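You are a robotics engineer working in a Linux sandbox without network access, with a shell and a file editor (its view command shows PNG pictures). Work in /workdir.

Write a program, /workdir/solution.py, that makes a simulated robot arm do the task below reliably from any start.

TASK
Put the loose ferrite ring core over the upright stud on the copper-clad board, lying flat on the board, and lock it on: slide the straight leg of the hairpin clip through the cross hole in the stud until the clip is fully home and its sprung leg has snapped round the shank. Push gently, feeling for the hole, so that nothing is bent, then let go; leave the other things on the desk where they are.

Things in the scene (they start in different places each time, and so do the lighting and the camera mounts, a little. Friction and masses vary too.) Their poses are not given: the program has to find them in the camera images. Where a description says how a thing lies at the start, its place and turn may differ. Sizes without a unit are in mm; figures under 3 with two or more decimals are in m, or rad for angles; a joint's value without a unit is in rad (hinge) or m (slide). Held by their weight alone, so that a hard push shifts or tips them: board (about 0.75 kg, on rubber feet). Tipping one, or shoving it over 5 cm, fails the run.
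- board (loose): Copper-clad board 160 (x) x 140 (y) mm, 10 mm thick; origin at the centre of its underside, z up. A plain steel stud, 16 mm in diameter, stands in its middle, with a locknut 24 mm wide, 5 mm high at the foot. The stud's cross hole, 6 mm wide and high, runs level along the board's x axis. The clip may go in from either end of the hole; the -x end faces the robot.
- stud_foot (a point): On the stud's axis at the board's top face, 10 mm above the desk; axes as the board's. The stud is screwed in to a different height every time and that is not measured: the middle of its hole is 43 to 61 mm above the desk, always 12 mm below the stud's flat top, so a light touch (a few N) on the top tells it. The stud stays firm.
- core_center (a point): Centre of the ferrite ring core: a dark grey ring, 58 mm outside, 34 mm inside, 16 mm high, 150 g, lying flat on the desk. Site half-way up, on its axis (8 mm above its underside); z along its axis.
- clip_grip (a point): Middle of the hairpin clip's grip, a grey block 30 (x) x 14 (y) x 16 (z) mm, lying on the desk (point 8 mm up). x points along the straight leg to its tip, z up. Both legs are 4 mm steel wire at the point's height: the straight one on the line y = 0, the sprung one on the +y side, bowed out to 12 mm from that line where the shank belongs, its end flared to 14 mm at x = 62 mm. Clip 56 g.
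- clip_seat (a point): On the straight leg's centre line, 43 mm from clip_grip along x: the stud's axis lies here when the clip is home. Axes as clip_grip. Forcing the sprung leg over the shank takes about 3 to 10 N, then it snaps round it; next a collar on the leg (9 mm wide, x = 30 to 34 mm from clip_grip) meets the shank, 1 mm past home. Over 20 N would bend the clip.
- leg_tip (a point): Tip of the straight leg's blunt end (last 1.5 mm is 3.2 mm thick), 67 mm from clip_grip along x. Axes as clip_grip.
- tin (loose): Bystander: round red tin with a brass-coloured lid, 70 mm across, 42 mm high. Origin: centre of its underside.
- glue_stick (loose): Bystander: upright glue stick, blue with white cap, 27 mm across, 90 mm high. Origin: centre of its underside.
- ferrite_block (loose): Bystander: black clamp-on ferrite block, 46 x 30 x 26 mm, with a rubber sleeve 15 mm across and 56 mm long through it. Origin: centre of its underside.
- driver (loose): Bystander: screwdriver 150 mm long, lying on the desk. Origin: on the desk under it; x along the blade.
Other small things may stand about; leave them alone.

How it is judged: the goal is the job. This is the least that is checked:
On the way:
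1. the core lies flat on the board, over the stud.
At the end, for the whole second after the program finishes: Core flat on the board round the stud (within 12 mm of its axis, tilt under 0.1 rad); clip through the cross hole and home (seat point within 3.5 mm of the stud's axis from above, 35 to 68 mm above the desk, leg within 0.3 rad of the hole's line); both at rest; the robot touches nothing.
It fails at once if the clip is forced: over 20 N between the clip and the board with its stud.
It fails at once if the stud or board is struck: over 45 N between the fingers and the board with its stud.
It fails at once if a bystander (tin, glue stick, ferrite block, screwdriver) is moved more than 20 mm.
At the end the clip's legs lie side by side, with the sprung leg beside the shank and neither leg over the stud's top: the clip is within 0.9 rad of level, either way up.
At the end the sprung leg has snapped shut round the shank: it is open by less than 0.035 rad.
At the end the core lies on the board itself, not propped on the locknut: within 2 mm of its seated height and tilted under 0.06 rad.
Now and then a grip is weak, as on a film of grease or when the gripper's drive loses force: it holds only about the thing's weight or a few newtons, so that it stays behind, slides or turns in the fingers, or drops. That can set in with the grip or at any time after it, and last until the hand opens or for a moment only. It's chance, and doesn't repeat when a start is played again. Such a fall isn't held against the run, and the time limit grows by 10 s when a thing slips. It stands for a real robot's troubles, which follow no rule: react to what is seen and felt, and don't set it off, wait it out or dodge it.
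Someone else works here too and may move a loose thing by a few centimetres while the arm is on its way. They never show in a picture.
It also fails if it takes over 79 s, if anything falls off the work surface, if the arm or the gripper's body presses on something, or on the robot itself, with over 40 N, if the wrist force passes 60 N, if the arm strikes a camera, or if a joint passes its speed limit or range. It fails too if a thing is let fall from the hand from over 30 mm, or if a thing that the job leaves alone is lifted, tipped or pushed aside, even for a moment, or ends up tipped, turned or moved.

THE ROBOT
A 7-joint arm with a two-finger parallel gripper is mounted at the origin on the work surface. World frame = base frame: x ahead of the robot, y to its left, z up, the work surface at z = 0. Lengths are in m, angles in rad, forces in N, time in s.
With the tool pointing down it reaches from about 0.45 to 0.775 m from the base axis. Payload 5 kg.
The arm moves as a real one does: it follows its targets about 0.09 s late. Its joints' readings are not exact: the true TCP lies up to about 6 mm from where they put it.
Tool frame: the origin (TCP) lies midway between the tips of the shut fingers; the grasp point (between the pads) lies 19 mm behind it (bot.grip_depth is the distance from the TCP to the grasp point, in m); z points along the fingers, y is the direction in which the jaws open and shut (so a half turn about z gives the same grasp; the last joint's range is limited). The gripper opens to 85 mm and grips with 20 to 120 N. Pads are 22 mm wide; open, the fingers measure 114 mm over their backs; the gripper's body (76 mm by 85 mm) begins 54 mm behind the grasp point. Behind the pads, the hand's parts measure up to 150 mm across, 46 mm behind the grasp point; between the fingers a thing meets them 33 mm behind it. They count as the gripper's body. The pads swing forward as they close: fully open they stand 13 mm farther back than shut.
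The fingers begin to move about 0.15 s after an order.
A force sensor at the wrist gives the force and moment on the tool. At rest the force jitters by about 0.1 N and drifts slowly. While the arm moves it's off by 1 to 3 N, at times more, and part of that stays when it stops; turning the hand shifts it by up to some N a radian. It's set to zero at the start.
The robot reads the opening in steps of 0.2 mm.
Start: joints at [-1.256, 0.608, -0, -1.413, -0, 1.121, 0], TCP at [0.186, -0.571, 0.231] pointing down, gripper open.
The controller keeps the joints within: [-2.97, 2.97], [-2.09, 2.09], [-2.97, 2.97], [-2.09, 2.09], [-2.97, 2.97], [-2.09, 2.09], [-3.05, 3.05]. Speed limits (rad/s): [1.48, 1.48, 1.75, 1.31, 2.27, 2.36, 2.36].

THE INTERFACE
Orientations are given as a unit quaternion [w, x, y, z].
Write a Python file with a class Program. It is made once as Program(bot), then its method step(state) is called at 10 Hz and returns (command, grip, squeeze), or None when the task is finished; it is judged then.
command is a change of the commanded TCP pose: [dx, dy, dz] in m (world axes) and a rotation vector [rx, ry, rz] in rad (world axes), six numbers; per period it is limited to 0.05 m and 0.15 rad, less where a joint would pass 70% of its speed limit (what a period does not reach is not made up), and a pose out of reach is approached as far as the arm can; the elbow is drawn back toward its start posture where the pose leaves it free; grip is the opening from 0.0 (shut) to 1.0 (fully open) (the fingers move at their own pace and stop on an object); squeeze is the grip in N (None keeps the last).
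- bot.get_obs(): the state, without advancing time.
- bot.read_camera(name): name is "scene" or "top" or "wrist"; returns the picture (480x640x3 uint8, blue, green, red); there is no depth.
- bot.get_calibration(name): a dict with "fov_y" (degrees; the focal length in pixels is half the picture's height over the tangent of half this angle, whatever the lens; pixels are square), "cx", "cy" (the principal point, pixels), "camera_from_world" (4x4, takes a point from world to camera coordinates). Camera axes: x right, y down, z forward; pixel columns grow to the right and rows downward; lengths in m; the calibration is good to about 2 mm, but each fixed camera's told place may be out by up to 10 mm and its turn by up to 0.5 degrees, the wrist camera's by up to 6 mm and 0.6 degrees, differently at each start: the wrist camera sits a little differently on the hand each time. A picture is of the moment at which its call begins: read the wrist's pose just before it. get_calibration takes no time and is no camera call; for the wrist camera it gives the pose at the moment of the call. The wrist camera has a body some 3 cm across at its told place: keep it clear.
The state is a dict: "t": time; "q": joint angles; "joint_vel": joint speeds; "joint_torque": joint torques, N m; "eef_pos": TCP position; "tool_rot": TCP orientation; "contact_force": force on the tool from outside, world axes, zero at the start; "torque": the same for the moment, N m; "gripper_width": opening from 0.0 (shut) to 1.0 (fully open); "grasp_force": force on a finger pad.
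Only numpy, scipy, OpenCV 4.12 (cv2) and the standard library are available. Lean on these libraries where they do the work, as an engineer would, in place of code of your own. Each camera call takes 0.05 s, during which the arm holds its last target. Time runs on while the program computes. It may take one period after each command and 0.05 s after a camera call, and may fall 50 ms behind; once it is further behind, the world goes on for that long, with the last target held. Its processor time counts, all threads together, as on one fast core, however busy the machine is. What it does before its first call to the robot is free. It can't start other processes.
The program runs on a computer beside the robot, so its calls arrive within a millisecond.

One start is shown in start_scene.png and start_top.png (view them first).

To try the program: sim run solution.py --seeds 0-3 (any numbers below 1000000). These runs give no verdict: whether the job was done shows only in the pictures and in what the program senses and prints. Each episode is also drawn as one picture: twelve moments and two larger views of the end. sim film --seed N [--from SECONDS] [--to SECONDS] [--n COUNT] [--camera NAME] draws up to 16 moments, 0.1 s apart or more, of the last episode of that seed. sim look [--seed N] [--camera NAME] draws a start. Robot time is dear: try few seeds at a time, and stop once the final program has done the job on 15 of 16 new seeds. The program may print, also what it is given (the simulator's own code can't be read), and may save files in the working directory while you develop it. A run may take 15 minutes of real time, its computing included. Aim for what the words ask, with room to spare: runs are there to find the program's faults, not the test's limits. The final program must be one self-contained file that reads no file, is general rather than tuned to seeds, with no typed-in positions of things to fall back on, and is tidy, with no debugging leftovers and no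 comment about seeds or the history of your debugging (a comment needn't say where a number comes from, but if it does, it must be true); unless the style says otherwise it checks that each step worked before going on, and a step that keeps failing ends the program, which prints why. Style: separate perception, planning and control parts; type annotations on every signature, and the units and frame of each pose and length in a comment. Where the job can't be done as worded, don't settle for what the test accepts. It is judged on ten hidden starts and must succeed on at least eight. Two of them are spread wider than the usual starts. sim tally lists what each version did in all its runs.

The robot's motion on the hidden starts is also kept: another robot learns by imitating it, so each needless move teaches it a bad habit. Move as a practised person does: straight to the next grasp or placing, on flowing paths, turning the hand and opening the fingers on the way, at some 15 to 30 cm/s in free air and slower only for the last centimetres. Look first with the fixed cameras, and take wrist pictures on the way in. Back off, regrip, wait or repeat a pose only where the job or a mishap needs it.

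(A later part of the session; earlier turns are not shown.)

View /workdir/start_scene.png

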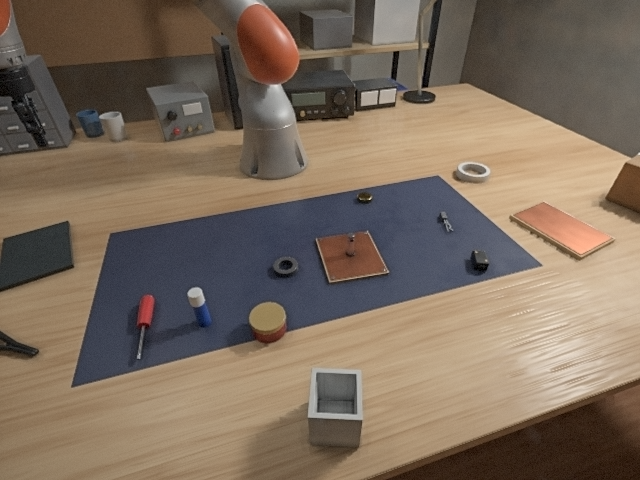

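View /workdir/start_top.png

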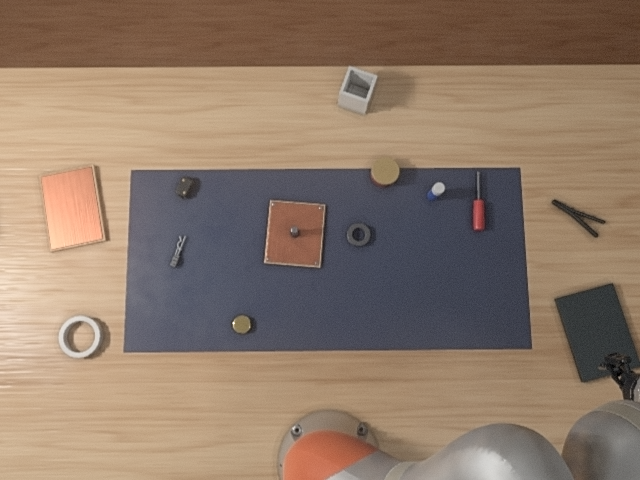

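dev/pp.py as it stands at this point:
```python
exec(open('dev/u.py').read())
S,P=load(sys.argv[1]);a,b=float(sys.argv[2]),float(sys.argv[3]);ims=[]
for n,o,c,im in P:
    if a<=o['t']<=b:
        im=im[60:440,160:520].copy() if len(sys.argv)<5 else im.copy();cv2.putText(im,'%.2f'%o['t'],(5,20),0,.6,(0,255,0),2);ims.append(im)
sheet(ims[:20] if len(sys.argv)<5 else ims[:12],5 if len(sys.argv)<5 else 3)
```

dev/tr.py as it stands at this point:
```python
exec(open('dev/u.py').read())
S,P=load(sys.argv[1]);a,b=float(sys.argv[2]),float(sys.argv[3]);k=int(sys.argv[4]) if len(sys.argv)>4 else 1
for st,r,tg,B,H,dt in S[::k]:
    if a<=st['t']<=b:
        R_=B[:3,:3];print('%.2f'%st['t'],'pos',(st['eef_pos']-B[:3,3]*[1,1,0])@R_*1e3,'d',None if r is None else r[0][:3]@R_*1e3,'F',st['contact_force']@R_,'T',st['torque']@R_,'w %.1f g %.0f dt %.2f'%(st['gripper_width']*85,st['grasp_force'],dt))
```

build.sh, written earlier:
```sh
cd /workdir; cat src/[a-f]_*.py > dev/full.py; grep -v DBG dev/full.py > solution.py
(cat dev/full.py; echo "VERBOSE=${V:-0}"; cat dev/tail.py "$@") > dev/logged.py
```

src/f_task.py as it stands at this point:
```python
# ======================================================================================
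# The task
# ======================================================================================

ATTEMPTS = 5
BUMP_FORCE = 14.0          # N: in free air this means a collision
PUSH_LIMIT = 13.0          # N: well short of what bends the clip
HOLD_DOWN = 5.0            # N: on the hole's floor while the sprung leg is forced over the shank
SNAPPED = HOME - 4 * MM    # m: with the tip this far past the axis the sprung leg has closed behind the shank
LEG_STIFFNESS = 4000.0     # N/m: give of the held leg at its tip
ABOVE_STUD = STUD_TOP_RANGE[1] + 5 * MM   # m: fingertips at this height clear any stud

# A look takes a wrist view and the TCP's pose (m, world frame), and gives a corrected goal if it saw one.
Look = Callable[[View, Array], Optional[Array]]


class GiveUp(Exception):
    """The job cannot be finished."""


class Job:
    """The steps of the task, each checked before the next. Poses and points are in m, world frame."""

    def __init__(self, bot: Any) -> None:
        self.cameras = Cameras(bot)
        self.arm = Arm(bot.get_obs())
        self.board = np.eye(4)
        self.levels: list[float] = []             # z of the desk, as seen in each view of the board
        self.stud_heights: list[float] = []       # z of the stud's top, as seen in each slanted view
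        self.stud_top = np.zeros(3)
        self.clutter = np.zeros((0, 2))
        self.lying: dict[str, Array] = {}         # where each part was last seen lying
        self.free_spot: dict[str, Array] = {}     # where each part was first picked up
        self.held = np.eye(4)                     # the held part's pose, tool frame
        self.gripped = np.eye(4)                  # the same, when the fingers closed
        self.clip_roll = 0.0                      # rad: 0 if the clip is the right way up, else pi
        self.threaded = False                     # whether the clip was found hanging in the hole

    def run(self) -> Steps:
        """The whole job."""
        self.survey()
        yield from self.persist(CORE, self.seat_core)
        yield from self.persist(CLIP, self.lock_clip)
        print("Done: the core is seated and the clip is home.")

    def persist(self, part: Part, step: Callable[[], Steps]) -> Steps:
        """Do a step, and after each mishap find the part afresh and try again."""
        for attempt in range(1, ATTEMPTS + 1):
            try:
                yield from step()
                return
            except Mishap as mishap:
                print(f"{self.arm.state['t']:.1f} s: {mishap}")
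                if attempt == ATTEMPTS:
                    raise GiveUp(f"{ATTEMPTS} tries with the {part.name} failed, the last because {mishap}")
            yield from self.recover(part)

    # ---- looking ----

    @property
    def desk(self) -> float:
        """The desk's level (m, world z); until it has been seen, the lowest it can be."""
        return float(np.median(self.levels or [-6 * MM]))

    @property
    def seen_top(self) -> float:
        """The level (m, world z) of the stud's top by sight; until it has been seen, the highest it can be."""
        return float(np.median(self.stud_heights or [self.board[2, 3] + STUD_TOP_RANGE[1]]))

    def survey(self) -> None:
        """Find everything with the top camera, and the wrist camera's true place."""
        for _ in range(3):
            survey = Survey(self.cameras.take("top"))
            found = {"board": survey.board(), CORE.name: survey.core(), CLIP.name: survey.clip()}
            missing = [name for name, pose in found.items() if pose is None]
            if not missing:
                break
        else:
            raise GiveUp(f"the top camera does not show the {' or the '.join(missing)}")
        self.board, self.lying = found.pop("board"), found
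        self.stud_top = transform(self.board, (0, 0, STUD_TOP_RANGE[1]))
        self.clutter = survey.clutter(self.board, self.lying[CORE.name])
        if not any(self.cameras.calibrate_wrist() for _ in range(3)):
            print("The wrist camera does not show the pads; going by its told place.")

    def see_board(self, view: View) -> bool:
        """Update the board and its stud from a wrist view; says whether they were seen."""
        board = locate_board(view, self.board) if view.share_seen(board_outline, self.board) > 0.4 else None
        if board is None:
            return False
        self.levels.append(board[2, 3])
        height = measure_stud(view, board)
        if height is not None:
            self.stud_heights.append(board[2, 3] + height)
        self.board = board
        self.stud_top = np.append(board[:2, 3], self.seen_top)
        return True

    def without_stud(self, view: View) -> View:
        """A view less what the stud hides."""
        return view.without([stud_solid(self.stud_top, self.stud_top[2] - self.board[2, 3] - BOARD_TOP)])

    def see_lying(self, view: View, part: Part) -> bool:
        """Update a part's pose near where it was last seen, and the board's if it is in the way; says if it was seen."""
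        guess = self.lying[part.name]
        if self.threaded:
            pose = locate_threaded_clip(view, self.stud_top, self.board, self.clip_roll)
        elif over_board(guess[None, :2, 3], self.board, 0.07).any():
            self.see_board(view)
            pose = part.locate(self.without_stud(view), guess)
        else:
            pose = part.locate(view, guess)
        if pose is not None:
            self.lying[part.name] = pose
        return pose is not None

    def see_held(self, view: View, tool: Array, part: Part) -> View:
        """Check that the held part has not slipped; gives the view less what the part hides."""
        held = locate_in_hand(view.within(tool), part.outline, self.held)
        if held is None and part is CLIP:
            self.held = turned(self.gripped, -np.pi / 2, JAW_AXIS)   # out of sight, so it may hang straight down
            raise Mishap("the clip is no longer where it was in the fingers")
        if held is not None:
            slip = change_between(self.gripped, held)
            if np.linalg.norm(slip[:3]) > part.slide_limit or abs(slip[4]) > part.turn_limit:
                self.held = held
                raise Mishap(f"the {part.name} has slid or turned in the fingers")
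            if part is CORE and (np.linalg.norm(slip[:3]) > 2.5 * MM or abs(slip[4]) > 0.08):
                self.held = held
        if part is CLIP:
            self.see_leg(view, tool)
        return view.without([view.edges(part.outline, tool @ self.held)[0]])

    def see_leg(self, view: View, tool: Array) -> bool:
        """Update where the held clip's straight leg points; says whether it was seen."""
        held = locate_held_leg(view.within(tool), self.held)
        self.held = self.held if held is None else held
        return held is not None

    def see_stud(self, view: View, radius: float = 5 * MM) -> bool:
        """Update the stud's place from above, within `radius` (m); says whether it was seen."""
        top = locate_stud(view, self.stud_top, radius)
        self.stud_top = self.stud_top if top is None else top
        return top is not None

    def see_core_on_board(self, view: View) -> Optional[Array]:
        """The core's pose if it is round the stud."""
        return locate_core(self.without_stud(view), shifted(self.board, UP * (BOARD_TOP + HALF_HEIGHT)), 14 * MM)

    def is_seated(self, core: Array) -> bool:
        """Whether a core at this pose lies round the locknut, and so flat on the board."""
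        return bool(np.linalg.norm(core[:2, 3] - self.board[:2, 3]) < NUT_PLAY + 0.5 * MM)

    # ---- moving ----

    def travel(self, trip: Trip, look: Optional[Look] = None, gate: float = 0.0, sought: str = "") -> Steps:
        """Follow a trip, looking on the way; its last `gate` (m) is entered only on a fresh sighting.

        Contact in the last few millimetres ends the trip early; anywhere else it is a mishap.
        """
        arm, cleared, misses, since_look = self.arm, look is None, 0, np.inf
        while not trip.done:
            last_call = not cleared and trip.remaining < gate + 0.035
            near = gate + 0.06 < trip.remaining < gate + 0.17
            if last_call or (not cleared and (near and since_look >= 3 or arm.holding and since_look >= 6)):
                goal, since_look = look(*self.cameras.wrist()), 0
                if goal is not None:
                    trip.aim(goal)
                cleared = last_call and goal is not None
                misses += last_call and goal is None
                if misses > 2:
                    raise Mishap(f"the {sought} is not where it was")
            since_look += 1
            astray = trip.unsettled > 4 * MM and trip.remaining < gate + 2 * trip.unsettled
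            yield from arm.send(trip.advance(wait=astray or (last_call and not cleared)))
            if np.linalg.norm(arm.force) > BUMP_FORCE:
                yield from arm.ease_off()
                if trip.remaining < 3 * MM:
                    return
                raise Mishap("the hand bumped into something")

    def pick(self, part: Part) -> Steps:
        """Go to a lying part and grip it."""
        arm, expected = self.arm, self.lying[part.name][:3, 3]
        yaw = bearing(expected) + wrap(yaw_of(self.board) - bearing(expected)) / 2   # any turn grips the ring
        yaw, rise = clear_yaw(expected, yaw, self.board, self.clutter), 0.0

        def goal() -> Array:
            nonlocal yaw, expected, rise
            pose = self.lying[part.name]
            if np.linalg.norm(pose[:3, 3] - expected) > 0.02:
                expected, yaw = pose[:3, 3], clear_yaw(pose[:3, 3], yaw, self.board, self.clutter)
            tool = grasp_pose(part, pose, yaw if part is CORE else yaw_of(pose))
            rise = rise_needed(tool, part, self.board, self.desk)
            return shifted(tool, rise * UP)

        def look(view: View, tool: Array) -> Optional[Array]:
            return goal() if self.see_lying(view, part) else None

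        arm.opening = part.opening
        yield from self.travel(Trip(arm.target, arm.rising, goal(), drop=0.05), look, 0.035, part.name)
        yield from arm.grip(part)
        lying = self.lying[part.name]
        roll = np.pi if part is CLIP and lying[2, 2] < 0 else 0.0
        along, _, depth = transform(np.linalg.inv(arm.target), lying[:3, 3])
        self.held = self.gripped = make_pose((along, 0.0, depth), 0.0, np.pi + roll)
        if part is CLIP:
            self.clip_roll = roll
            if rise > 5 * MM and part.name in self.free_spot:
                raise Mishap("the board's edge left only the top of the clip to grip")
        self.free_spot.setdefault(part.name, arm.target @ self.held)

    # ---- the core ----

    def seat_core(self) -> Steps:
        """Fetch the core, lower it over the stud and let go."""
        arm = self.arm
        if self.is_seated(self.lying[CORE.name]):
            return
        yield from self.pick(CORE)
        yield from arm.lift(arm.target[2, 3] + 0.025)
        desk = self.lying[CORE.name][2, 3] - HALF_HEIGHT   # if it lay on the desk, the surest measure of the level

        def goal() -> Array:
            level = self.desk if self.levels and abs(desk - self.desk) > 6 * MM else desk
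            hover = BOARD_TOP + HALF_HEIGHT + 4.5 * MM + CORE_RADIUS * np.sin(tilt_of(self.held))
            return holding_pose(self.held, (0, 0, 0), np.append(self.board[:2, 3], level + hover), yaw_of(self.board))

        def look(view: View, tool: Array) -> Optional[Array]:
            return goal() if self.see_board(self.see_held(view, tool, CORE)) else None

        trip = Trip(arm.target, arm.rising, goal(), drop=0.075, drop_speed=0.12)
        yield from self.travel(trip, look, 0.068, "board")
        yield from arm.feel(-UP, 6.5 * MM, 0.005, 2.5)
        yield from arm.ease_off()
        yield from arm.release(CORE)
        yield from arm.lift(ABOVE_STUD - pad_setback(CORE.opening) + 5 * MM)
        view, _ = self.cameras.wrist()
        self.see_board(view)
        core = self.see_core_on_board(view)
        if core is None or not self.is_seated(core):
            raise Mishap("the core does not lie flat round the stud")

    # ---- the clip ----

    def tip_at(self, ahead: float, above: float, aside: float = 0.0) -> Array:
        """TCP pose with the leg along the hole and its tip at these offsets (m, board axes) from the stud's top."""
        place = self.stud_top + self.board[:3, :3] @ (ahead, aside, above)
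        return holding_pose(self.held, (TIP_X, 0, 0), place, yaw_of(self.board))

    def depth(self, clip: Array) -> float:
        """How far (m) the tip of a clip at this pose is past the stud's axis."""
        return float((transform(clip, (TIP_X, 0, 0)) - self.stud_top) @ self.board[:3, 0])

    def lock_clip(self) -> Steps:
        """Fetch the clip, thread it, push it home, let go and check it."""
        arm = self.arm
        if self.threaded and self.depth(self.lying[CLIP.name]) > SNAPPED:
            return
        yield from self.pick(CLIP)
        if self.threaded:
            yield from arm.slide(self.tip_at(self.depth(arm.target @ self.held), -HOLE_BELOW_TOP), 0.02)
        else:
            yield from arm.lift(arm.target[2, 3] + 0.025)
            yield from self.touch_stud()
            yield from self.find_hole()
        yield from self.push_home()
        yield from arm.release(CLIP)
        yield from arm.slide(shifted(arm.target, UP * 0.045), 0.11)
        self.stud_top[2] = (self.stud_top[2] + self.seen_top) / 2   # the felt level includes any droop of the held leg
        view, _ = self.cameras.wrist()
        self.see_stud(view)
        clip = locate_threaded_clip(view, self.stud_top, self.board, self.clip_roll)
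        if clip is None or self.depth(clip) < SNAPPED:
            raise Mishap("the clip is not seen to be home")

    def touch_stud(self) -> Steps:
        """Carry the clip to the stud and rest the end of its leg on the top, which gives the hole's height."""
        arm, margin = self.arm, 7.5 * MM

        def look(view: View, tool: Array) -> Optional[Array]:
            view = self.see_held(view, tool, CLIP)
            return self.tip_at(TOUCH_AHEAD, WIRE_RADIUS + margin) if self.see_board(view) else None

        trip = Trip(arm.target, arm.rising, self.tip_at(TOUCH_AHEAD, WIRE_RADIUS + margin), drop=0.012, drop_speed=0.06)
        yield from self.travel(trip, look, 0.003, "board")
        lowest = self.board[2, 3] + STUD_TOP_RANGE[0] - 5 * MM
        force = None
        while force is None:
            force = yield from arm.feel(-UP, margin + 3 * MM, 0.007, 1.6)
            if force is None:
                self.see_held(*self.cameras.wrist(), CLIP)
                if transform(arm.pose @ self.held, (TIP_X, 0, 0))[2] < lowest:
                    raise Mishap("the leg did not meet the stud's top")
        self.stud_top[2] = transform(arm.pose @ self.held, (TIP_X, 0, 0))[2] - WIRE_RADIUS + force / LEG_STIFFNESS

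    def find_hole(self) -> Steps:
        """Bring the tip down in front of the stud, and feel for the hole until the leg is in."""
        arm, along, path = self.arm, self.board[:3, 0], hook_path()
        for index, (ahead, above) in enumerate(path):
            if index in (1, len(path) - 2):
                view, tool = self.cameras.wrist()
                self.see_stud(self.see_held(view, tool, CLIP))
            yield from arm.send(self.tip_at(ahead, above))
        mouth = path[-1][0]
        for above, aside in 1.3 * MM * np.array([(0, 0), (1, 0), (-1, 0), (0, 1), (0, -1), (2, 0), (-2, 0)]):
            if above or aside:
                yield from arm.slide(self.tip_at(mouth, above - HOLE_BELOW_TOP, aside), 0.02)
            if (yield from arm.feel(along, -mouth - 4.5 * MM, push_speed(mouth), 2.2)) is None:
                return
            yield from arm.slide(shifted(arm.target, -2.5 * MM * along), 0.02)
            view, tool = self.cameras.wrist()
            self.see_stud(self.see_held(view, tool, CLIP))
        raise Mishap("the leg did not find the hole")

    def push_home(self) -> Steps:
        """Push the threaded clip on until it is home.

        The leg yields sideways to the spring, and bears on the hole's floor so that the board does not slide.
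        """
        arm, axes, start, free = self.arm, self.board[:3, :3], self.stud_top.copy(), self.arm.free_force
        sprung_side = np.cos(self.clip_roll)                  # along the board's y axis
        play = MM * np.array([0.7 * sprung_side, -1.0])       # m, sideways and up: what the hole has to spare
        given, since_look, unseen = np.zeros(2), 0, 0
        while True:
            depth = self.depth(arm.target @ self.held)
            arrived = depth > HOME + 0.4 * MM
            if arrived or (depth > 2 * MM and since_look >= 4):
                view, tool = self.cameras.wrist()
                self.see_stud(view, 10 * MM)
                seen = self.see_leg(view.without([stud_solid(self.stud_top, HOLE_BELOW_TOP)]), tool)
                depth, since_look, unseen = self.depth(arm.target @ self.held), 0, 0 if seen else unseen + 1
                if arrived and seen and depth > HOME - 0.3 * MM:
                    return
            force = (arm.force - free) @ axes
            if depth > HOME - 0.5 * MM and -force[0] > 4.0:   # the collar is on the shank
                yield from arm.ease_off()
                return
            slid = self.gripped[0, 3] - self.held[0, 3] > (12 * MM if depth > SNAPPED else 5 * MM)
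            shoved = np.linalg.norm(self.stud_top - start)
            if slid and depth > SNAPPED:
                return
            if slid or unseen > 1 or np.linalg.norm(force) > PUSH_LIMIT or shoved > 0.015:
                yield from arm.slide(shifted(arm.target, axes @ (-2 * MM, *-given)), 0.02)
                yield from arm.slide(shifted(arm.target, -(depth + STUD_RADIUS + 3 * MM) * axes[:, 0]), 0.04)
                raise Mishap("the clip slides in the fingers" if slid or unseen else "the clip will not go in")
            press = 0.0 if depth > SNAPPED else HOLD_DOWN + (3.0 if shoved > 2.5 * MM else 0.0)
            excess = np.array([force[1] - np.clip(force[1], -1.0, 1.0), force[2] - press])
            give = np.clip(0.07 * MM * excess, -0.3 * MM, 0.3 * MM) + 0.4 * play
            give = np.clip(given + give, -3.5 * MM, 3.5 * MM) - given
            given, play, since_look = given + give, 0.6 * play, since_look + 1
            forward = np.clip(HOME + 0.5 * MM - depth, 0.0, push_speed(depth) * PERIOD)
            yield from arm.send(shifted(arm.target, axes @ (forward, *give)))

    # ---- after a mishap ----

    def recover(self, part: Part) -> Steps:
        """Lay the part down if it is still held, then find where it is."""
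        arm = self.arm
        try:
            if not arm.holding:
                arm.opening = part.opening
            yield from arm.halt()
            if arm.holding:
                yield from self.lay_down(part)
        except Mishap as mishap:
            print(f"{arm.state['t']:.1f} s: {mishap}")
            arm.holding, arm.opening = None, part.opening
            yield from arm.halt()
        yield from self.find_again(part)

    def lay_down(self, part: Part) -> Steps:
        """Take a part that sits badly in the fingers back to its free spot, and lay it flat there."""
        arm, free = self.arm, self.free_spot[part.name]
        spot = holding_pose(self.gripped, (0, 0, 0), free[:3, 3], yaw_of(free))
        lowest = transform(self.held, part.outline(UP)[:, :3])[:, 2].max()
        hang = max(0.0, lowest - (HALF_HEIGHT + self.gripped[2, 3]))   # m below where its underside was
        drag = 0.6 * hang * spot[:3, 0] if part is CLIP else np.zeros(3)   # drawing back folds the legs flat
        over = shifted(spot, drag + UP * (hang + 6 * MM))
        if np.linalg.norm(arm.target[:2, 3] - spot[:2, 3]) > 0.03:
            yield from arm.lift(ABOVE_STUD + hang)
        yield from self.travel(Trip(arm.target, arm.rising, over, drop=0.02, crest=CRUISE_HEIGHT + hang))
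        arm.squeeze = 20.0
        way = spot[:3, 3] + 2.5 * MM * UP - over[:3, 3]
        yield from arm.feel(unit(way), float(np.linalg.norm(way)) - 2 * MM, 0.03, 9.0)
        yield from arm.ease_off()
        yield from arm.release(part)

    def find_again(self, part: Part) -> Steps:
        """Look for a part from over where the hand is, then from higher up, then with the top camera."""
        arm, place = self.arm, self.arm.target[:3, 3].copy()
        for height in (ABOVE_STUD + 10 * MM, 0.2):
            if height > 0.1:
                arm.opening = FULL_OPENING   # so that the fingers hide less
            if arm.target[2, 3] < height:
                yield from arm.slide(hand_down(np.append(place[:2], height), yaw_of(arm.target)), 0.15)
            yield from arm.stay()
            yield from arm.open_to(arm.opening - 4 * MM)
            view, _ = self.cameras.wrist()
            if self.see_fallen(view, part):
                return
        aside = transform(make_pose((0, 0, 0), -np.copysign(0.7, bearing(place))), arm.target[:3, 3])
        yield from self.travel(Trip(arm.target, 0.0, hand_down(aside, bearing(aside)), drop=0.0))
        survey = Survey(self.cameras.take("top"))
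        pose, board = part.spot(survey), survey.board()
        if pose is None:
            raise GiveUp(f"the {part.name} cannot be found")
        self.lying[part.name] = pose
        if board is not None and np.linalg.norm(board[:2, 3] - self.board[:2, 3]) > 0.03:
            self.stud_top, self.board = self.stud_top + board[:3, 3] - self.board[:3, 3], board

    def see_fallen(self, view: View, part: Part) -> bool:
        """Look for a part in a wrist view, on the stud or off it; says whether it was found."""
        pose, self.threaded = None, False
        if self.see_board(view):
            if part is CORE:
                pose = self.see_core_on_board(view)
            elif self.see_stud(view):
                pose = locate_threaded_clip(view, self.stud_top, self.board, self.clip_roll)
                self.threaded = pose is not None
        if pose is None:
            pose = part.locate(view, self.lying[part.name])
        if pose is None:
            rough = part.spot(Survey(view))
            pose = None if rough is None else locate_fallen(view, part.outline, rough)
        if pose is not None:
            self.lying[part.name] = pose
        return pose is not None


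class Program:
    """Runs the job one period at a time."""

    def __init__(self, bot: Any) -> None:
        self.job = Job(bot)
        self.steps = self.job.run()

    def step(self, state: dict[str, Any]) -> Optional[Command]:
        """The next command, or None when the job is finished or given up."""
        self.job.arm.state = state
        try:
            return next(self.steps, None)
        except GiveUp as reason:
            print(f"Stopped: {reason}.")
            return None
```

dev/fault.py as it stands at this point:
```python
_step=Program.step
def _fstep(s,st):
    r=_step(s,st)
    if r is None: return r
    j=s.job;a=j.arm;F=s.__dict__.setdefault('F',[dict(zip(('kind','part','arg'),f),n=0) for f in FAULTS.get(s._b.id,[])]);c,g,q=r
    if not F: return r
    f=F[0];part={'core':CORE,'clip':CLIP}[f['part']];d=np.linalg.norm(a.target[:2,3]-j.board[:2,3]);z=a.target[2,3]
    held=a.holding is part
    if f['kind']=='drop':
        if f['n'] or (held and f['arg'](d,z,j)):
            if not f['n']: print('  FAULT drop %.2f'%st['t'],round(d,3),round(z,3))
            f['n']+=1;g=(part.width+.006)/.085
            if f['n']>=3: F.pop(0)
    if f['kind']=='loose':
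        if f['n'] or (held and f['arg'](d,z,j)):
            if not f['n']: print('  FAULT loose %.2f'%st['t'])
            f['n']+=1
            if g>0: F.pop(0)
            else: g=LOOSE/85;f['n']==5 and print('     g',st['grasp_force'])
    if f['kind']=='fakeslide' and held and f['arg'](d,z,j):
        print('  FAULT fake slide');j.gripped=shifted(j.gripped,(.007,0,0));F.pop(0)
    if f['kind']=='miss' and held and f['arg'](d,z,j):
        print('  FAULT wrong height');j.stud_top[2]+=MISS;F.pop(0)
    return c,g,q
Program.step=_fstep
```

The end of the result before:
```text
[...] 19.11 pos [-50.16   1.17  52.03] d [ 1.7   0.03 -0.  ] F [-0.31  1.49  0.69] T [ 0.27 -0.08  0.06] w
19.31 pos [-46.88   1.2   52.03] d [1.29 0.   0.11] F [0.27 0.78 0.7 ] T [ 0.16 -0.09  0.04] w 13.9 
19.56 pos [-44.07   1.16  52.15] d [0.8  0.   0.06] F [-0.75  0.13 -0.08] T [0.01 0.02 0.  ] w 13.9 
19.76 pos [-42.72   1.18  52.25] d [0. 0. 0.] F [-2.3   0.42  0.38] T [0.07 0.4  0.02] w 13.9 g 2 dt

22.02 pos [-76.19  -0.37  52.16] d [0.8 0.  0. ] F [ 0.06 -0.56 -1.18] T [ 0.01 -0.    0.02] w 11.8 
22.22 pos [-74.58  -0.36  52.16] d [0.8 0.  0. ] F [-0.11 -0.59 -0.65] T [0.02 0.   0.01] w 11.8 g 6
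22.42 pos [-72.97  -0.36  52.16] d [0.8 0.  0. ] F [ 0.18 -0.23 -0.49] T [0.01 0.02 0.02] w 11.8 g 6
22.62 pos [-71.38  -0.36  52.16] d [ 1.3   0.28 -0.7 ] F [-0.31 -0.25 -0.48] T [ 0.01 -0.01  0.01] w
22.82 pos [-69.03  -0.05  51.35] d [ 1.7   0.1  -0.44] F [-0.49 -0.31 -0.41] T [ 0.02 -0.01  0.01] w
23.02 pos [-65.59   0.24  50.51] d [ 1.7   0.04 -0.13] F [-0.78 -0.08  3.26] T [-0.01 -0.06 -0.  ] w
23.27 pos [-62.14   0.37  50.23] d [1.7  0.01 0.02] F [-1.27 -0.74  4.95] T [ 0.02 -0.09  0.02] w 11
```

```bash
cd /workdir && python3 - <<'E'
exec(open('dev/ed.py').read())
sub('src/f_task.py',
('''        yaw, rise = clear_yaw(expected, yaw, self.board, self.clutter), 0.0
''','''        yaw = clear_yaw(expected, yaw, self.board, self.clutter)
'''),
('nonlocal yaw, expected, rise','nonlocal yaw, expected'),
('''            rise = rise_needed(tool, part, self.board, self.desk)
            return shifted(tool, rise * UP)
''','''            return shifted(tool, UP * rise_needed(tool, part, self.board, self.desk))
'''),
('''        if part is CLIP:
            self.clip_roll = roll
            if rise > 5 * MM and part.name in self.free_spot:
                raise Mishap("the board's edge left only the top of the clip to grip")
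        self.free_spot.setdefault(part.name, arm.target @ self.held)
''','''        self.free_spot.setdefault(part.name, arm.target @ self.held)
        if part is CLIP:
            self.clip_roll = roll
'''),
('''        if pose is not None:
            self.lying[part.name] = pose
        return pose is not None

    def see_held''','''        if pose is not None:
            self.lying[part.name] = shifted(pose, UP * max(0.0, self.desk + HALF_HEIGHT - 2 * MM - pose[2, 3]))
        return pose is not None

    def see_held'''),
('''        yield from self.pick(CLIP)
        if self.threaded:
            yield from arm.slide(self.tip_at(self.depth(arm.target @ self.held), -HOLE_BELOW_TOP), 0.02)
        else:
''','''        yield from self.pick(CLIP)
        ends = transform(self.lying[CLIP.name], [(-BLOCK_HALF[0], 0, 0), (TIP_X, 0, 0)])[:, :2]
        moved = np.linalg.norm(self.lying[CLIP.name][:2, 3] - self.free_spot[CLIP.name][:2, 3]) > 0.04
        if self.threaded:
            yield from arm.slide(self.tip_at(self.depth(arm.target @ self.held), -HOLE_BELOW_TOP), 0.02)
        elif moved and over_board(ends, self.board, 5 * MM).any():
            raise Mishap("the clip had fallen against the board and needs a square grip")
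        else:
'''),
('ATTEMPTS = 5','ATTEMPTS = 6'))
sub('dev/fault.py',("Program.step=_fstep","""Program.step=_fstep
_sb=Job.see_board
def _see_board(s,v):
    r=_sb(s,v);o=OFF.get(s.cameras.bot.id)
    if r and o is not None and s.arm.holding is CORE and s.arm.state['t']<9: s.board=s.board@make_pose(o)
    return r
Job.see_board=_see_board
_lt2=locate_threaded_clip
def locate_threaded_clip(v,top,b,r):
    global SNAPPED
    j=_J[0]
    if j.cameras.bot.id in NOTHOME and not j.threaded and not getattr(j,'faked',0): SNAPPED=.03;j.faked=1
    return _lt2(v,top,b,r)
_ph2=Job.push_home
def _ph3(s):
    global SNAPPED
    SNAPPED=HOME-4*MM
    yield from _ph2(s)
Job.push_home=_ph3"""))
E
cat > dev/f1.py <<'E'
LOOSE=13.905;MISS=.004
OFF={20446:(.0053,.0053,0),1380:(0,-.0075,0)};NOTHOME=[33876]
FAULTS={20446:[('miss','clip',lambda d,z,j:z<j.stud_top[2]-.003 and d<.09)],
 1380:[('loose','clip',lambda d,z,j:z<j.stud_top[2]-.005 and d<.066)],
 17646:[('drop','core',lambda d,z,j:d<.105),('drop','clip',lambda d,z,j:d<.09 and z<j.stud_top[2]+.02)]}
E
V=0 sh dev/build.sh dev/fault.py dev/f1.py; sim run dev/logged.py --seeds 11-14
```

```text
seed 11: ran (32.32 s, 0.37 s of it while the program computed)
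  peaks (forces smoothed over 0.04 s; joint_speed as a share of its limit): {'wrist_N': 12.68, 'joint_speed': 0.61}
  printed:
    id 20446
      3.96 picked core [ 447.  -155.7    5.2   -0.    -0.    -0. ] desk -6.0 [] depth -3.6
      6.66 feel [-0. -0. -1.] went -1.0 of 6.5 12.9
      core on board None [(0.53, 0.55)] mount [-6.27  2.8   1.52]
    7.4 s: the core does not lie flat round the stud
      core on board [ 6.84  6.08 21.43] [(0.6, 0.71)] mount [-6.27  2.8   1.52]
      10.31 picked core [635.   -2.9  23.4  -0.    0.  -24.8] desk 0.5 [-1.   0.1 -2.6  1.9  0.8  0.7  0.5  0.4] depth -3.6
      14.21 feel [-0. -0. -1.] went 6.1 of 6.5 2.7
      core on board [-0.66 -0.62 19.41] [(0.62, 0.71)] mount [-6.27  2.8   1.52]
      18.01 picked clip [406.5 269.4   6.7  -0.   -0.   10.5] desk 0.5 [-1.   0.1 -2.6  1.9  0.8  0.7  0.5  0.4  1.7  0.6  0.3  0.3  1.9] depth -1.1
      21.92 feel [-0. -0. -1.] went 7.8 of 10.5 3.0
      FAULT wrong height
      23.12 feel [ 0.91 -0.42 -0.  ] went 1.5 of 6.0 4.1
      23.77 feel [ 0.91 -0.42 -0.  ] went 1.5 of 6.0 4.6
      24.52 feel [ 0.91 -0.42 -0.  ] went 1.6 of 6.0 2.9
      25.17 feel [ 0.91 -0.42 -0.  ] went 1.5 of 6.0 2.7
      25.92 feel [ 0.91 -0.42 -0.  ] went 1.5 of 6.0 3.5
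      26.67 feel [ 0.91 -0.42 -0.  ] went 1.5 of 6.0 4.2
      28.02 feel [ 0.91 -0.42 -0.  ] went 5.7 of 6.0 None
      30.12 push: F min [-4.4  -0.97  0.5 ] max [ 0.68 -0.05  6.38] stud moved [ 0.53  0.55 -0.  ] depth 23.5 held [  -0.71    0.53   -1.11 -180.     -0.     -0.24] top 61.3 56.9
      threaded depth 23.7 [(0.66, 0.78)]
    Done: the core is seated and the clip is home.
seed 12: ran (25.73 s, 0.18 s of it while the program computed)
  peaks (forces smoothed over 0.04 s; joint_speed as a share of its limit): {'wrist_N': 13.48, 'joint_speed': 0.39}
  printed:
    id 33876
      5.93 picked core [405.  312.7   7.7  -0.    0.    0. ] desk -6.0 [] depth -3.6
      9.58 feel [-0. -0. -1.] went 3.6 of 6.5 8.0
      core on board [-0.29  0.39 18.51] [(0.7, 0.73)] mount [ 0.52  0.8  -4.11]
      13.28 picked clip [ 420.8 -239.3    9.6   -0.     0.   -28. ] desk -0.3 [-0.3 -1.  -0.8 -0.   0.5] depth -1.1
      17.03 feel [-0. -0. -1.] went 5.7 of 10.5 2.5
      18.73 feel [ 0.96 -0.3   0.  ] went 5.8 of 6.0 None
      20.83 push: F min [-5.26 -0.32  0.19] max [0.09 2.87 6.34] stud moved [-0.02  0.34 -0.  ] depth 24.3 held [   0.77   -0.06   -1.1  -180.      0.      0.28] top 63.0 60.6
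      threaded depth 23.1 [(0.7, 0.85)]
    21.6 s: the clip is not seen to be home
      threaded depth 22.8 [(0.67, 0.79)]
      threaded depth 22.7 [(0.67, 0.82)]
      22.93 picked clip [499.5 118.4  43.5 -17.2  -6.9 -19. ] desk -0.0 [-0.3 -1.  -0.8 -0.   0.5  1.4  0.4 -0.2  0.2] depth -1.1
      23.58 push: F min [-3.8  -1.03  1.09] max [-1.78 -0.76  1.5 ] stud moved [ 0.06 -0.22  0.  ] depth 23.8 held [  0.    0.   -1.1 180.    0.    0. ] top 60.6 60.6
      threaded depth 22.7 [(0.75, 0.8)]
    Done: the core is seated and the clip is home.
seed 13: ran (27.7 s, 0.35 s of it while the program computed)
  peaks (forces smoothed over 0.04 s; joint_speed as a share of its limit): {'wrist_N': 18.83, 'joint_speed': 0.41}; upsets: ['core was moved 32 mm at 2.1 s']
  printed:
    id 1380
      4.30 picked core [ 574.4 -235.     7.8   -0.    -0.    -0. ] desk -6.0 [] depth -3.6
      7.75 feel [-0. -0. -1.] went -0.1 of 6.5 16.7
      core on board [ 0.35 -6.55 20.82] [(0.6, 0.68)] mount [-1.59  4.17 -3.15]
    8.4 s: the core does not lie flat round the stud
      core on board [ 0.52 -6.63 21.15] [(0.59, 0.72)] mount [-1.59  4.17 -3.15]
      11.30 picked core [613.7 147.2  19.7   0.   -0.  -12.9] desk 0.9 [0.6 1.3 1.5 0.9 0.7 0.9 0.9 0.8] depth -3.6
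      15.20 feel [-0. -0. -1.] went 6.1 of 6.5 None
      core on board [ 0.68  0.22 18.78] [(0.67, 0.81)] mount [-1.59  4.17 -3.15]
      18.50 picked clip [559.5 301.8   9.5  -0.   -0.  -44.9] desk 0.9 [0.6 1.3 1.5 0.9 0.7 0.9 0.9 0.8 1.7 0.8 0.7 1.2 0.8 1. ] depth -1.1
      21.70 feel [-0. -0. -1.] went 6.4 of 10.5 2.2
      23.40 feel [ 0.97 -0.23  0.  ] went 5.8 of 6.0 None
      FAULT loose 23.70
         g 0.8191642072051764
      25.50 push: F min [-4.51 -0.27 -0.03] max [0.22 1.82 3.15] stud moved [-0.5   0.42 -0.  ] depth 24.3 held [  -0.47    0.15   -1.1  -180.      0.      0.21] top 58.1 56.5
      threaded depth 24.4 [(0.68, 0.65)]
    Done: the core is seated and the clip is home.
seed 14: ran (22.6 s, 0.85 s of it while the program computed)
  peaks (forces smoothed over 0.04 s; joint_speed as a share of its limit): {'wrist_N': 10.61, 'joint_speed': 0.31}
  printed:
    id 17646
      6.28 picked core [438.4 387.2   7.7  -0.    0.    0. ] desk -6.0 [] depth -3.6
      FAULT drop 7.88 0.089 0.141
    8.7 s: the core has slid or turned in the fingers
    8.9 s: the core slipped out of the fingers
      core on board None [] mount [-4.1   2.63 -1.39]
    11.1 s: the core is not where it was
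      core on board None [] mount [-4.1   2.63 -1.39]
      core on board None [] mount [-4.1   2.63 -1.39]
    13.6 s: the core is not where it was
      core on board None [] mount [-4.1   2.63 -1.39]
      core on board None [] mount [-4.1   2.63 -1.39]
    16.1 s: the core is not where it was
      core on board None [] mount [-4.1   2.63 -1.39]
      core on board None [] mount [-4.1   2.63 -1.39]
    18.6 s: the core is not where it was
      core on board None [] mount [-4.1   2.63 -1.39]
      core on board None [] mount [-4.1   2.63 -1.39]
    21.1 s: the core is not where it was
    Stopped: 6 tries with the core failed, the last because the core is not where it was.
seed 11 drawn, picture: /workdir/pics/film_60_11.png
seed 12 drawn, picture: /workdir/pics/film_60_12.png
seed 13 drawn, picture: /workdir/pics/film_60_13.png
seed 14 drawn, picture: /workdir/pics/film_60_14.png
4 run
```

```bash
cd /workdir && cp data/run_17646.pkl data/run_97646.pkl; python3 dev/pp.py 17646 7.5 13.7 full; python3 dev/tr.py 17646 7.6 11.3 2 | cut -c1-130
```

View /workdir/pics/a.png

```text
7.68 pos [  9.41 186.68 139.77] d [  1.37 -27.66   0.02] F [ 0.5   0.48 -1.77] T [-0.02 -0.03 -0.  ] w 56.5 g 24 dt 0.00
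7.88 pos [ 13.86 142.52 140.15] d [ -1.69 -33.13   1.35] F [ 0.42  1.04 -0.88] T [ 0.   -0.01 -0.  ] w 55.5 g 28 dt 0.26
8.23 pos [ 11.9   81.46 140.61] d [ -3.17 -24.71  -3.46] F [0.   0.23 0.14] T [-0.02 -0.02  0.01] w 61.2 g 0 dt 0.00
8.55 pos [  5.26  27.3  134.55] d [ -1.88 -11.17  -9.76] F [ 0.91  2.28 -0.07] T [ 0.15 -0.05  0.  ] w 64.1 g 0 dt 0.00
8.86 pos [  1.01   1.75 119.2 ] d [0. 0. 0.] F [0.16 0.71 0.56] T [ 0.03 -0.01 -0.01] w 27.1 g 0 dt 0.00
9.06 pos [  0.35  -1.72 116.17] d [0. 0. 0.] F [ 0.19  0.49 -0.03] T [-0.01  0.02  0.  ] w 10.6 g 0 dt 0.00
9.26 pos [  0.38  -1.74 116.17] d [0. 0. 0.] F [ 0.26  0.05 -0.2 ] T [-0.01  0.   -0.01] w 40.4 g 0 dt 0.00
9.46 pos [  0.38  -1.74 116.17] d [0. 0. 0.] F [ 0.29  0.24 -0.18] T [-0.  0. -0.] w 69.4 g 0 dt 0.00
9.97 pos [ -0.25  -2.15 117.39] d [ 0.43  0.9  10.77] F [-0.04  0.33 -0.9 ] T [-0. -0.  0.] w 77.9 g 0 dt 0.00
10.17 pos [  1.55   0.87 133.03] d [ 6.37 15.    1.57] F [ 0.38 -0.51 -0.05] T [-0.05  0.01  0.02] w 77.9 g 0 dt 0.09
10.42 pos [ 12.13  24.68 140.1 ] d [  3.13   8.12 -12.92] F [ 0.14 -0.68  0.96] T [ 0.   -0.    0.01] w 77.9 g 0 dt 0.00
10.67 pos [ 20.73  45.03 117.35] d [  0.83   0.41 -19.96] F [-0.14 -0.03  2.08] T [-0.   -0.02 -0.  ] w 77.9 g 0 dt 0.00
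10.92 pos [22.92 48.08 80.78] d [ 0.14 -0.06 -1.5 ] F [0.44 0.79 1.45] T [-0.   -0.01 -0.  ] w 77.9 g 0 dt 0.07
11.22 pos [23.   48.08 73.4 ] d [0.   0.   8.63] F [ 0.    0.44 -1.51] T [-0.01  0.02  0.01] w 77.9 g 0 dt 0.00
```

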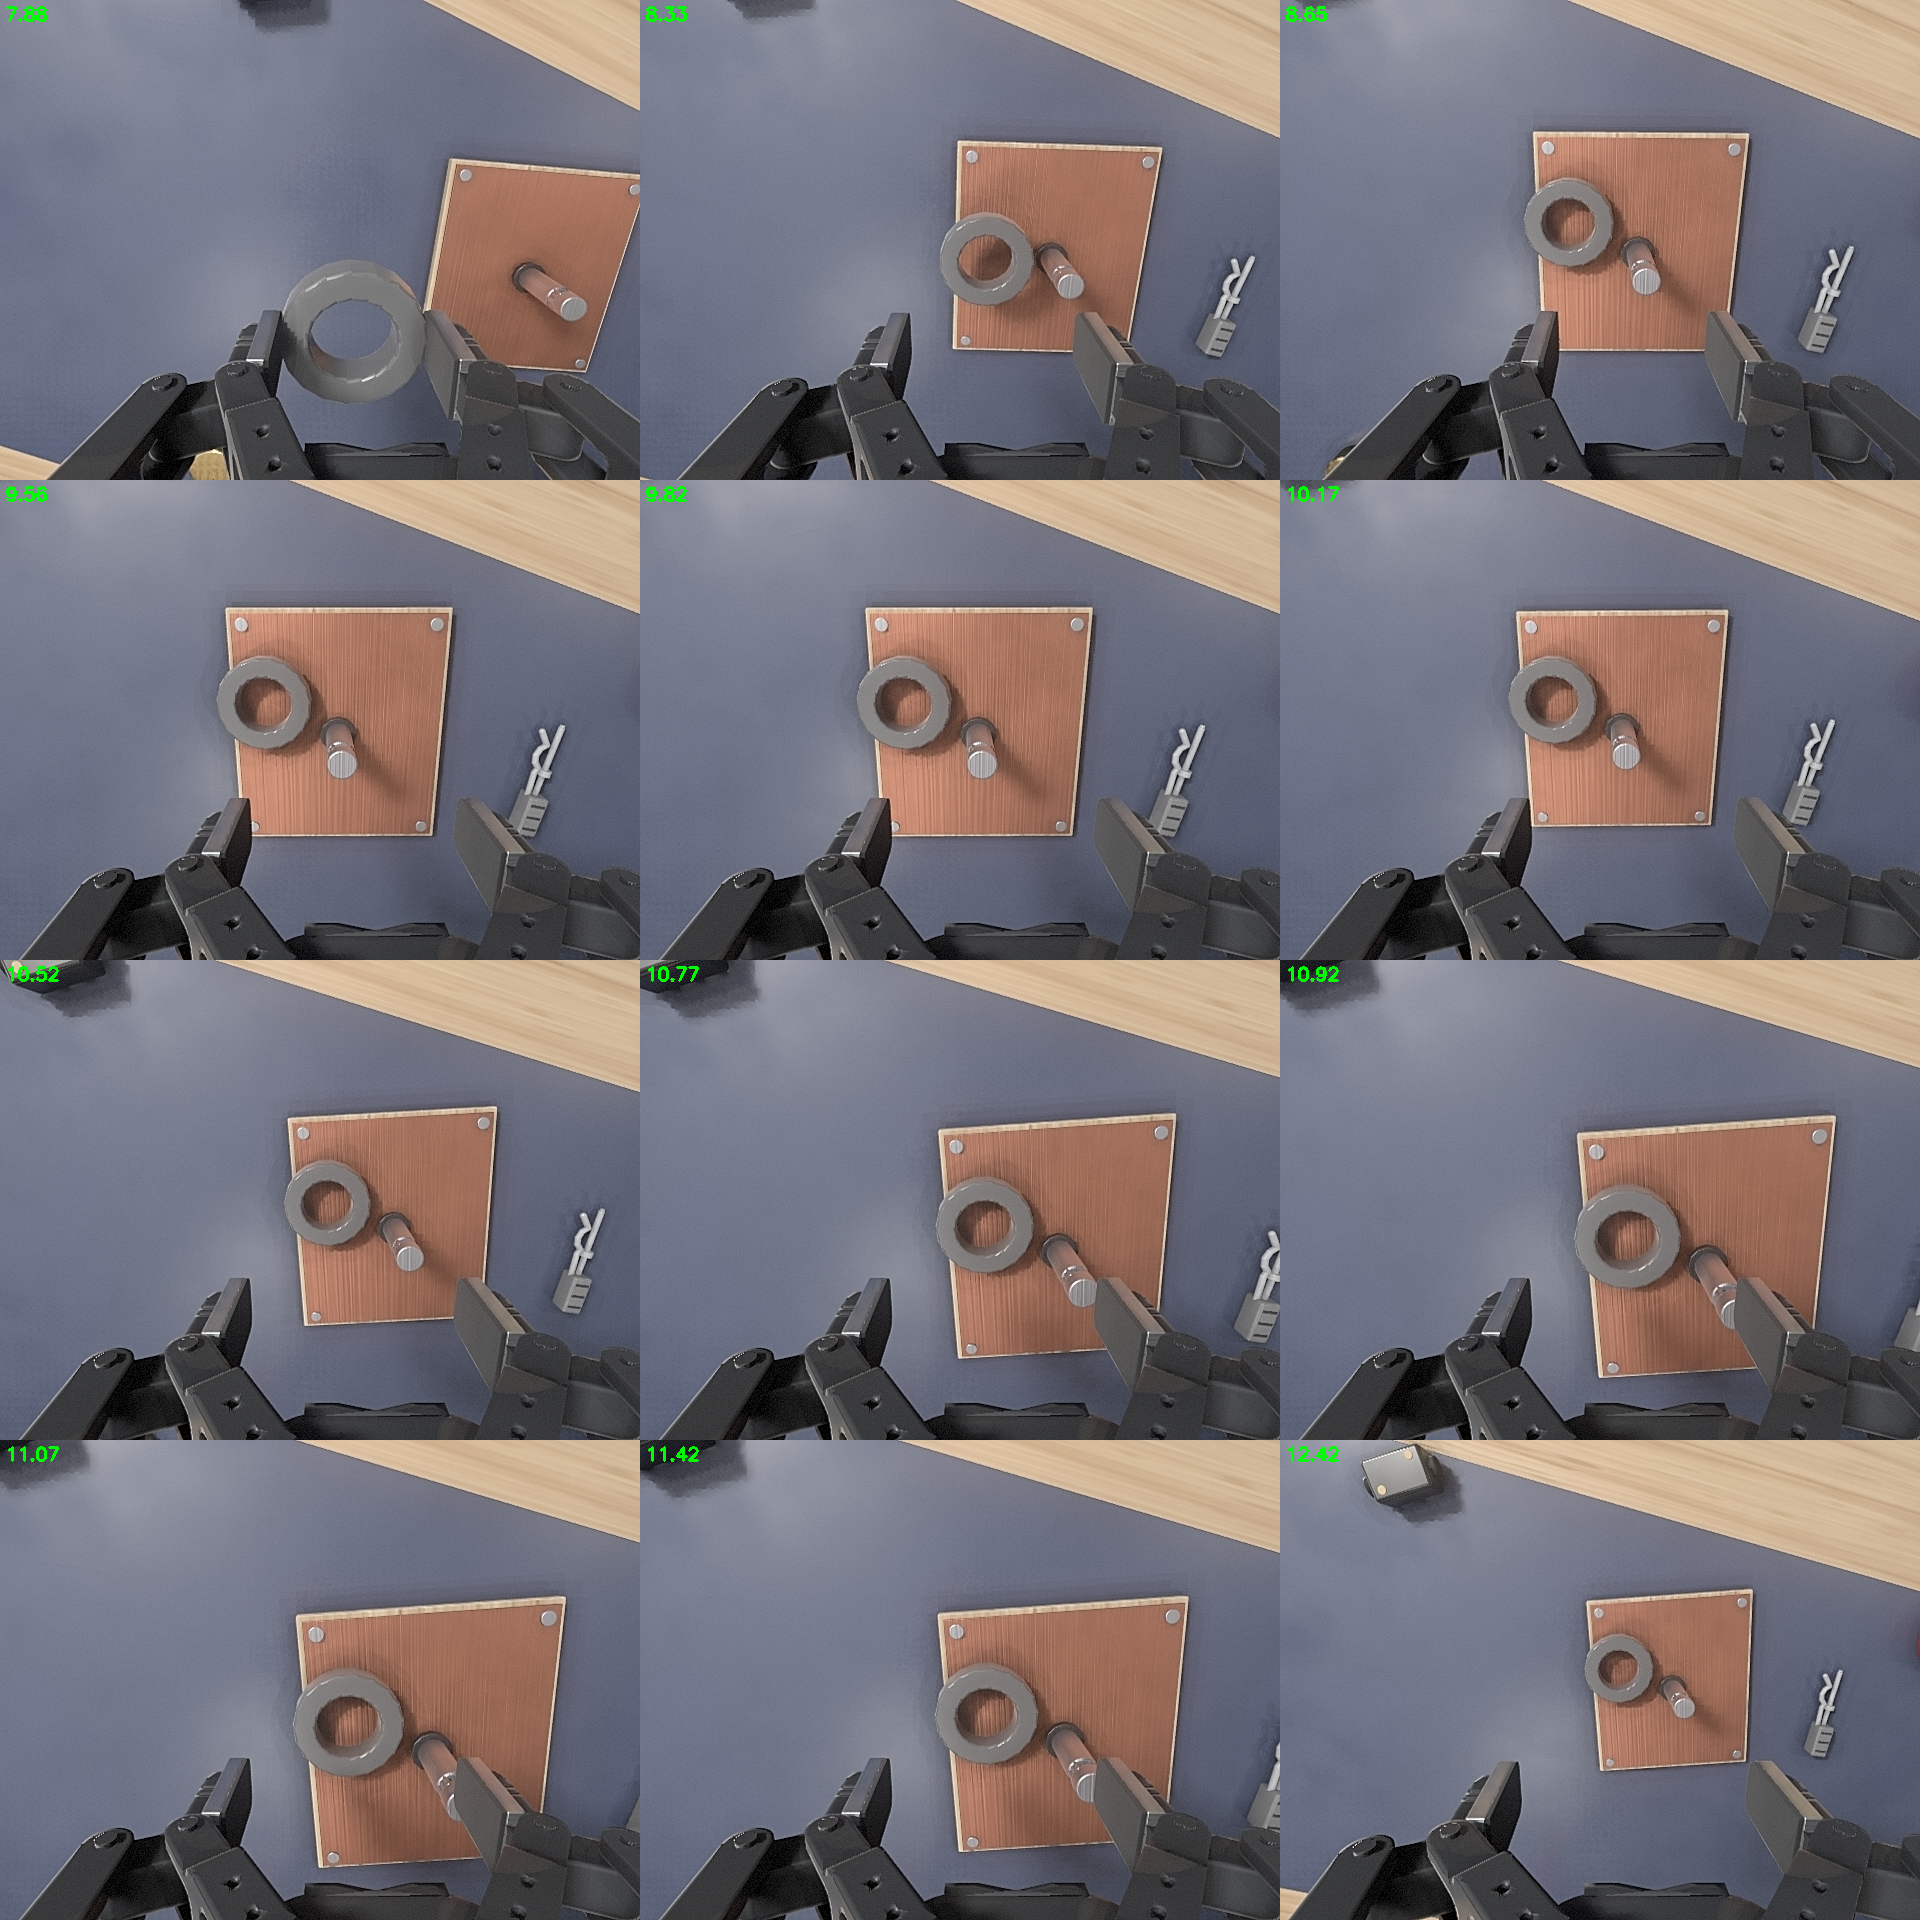

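```bash
cd /workdir && cat > dev/t12.py <<'E'
exec(open('dev/u.py').read())
S,V=views(97646);ims=[];p=None
for o,v,tool in V:
    if 9.5<o['t']<12.5:
        DBG.clear();r=Survey(v).core();q=None if r is None else locate_fallen(v,core_outline,r)
        if p is None: p=q
        k=locate_core(v,p);print('%.2f'%o['t'],[None if x is None else desc(x) for x in (r,q,k)],DBG)
        ims.append(draw(v,core_outline,p,k=3));
        f=make_pose((*p[:2,3],.018));s=search(v,core_outline,[f],.02,MM);g=fit(v,core_outline,s.pose,[3*MM]*3+[FIXED]*3,(2.5,2,1.5));print('    flat',s.quality,g.quality,desc(g.pose))
sheet(ims,5)
E
python3 dev/t12.py | sed 's/np.float64//g;s/array//g'
```

View /workdir/pics/a.png

```text
9.56 [([592., 104.,   8.,   0.,   0.,   0.]), ([591.54, 104.06,  16.09,   0.04,  17.06,  -0.2 ]), ([591.53, 104.11,  16.09,   0.04,  17.06,  -0.2 ])] [(0.68, 0.59), (0.71, 0.6)]
    flat 0.6447961330413818 0.7394366197183099 [593.77 103.67  18.41  -0.     0.    -0.  ]
9.82 [([592., 104.,   8.,   0.,   0.,   0.]), ([593.66, 103.59,  18.27,  -1.79,   0.98,  -0.26]), ([591.55, 104.09,  16.22,   0.04,  17.06,  -0.2 ])] [(0.68, 0.76), (0.71, 0.63)]
    flat 0.6487581729888916 0.7394366197183099 [593.86 103.59  18.73  -0.     0.    -0.  ]
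10.17 [([592., 104.,   8.,   0.,   0.,   0.]), ([591.47, 104.04,  16.77,  -0.95,  17.09,  -4.1 ]), ([591.31, 104.05,  16.37,   0.04,  17.06,  -0.2 ])] [(0.7, 0.69), (0.71, 0.67)]
    flat 0.6675136089324951 0.8057553956834532 [593.65 103.72  18.51  -0.     0.    -0.  ]
10.52 [None, None, ([591.14, 103.4 ,  16.18,   0.04,  17.06,  -0.2 ])] [(0.67, 0.65)]
    flat 0.6490261554718018 0.815068493150685 [593.83 103.36  19.57  -0.     0.    -0.  ]
10.77 [None, None, None] [(0.62, 0.51)]
    flat 0.650326132774353 0.7806451612903226 [593.6  103.04  19.01  -0.     0.     0.  ]
10.92 [None, None, None] [(0.6, 0.41)]
    flat 0.6230849623680115 0.7770700636942676 [593.62 102.81  18.84  -0.     0.     0.  ]
11.07 [None, None, None] [(0.57, 0.47)]
    flat 0.6173679232597351 0.7834394904458599 [593.62 102.75  18.91  -0.     0.     0.  ]
11.42 [None, None, None] [(0.6, 0.53)]
    flat 0.629646360874176 0.782051282051282 [593.51 102.82  18.85  -0.     0.     0.  ]
12.42 [([590., 102.,   8.,   0.,   0.,   0.]), ([593.41, 103.49,  19.12,  -0.87,  -0.04,   3.37]), ([591.1 , 103.62,  17.71,   0.04,  17.06,  -0.2 ])] [(0.67, 0.91), (0.64, 0.71)]
    flat 0.6588903665542603 0.8832116788321168 [593.37 103.5   18.85  -0.    -0.     0.  ]
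12.47 [([590., 102.,   8.,   0.,   0.,   0.]), ([592.96, 103.29,  17.53,  -0.17,   0.96,   3.46]), ([591.04, 103.48,  17.78,   0.04,  17.06,  -0.2 ])] [(0.68, 0.9), (0.65, 0.77)]
    flat 0.6601526141166687 0.9051094890510949 [593.26 103.43  18.63  -0.     0.     0.  ]
```

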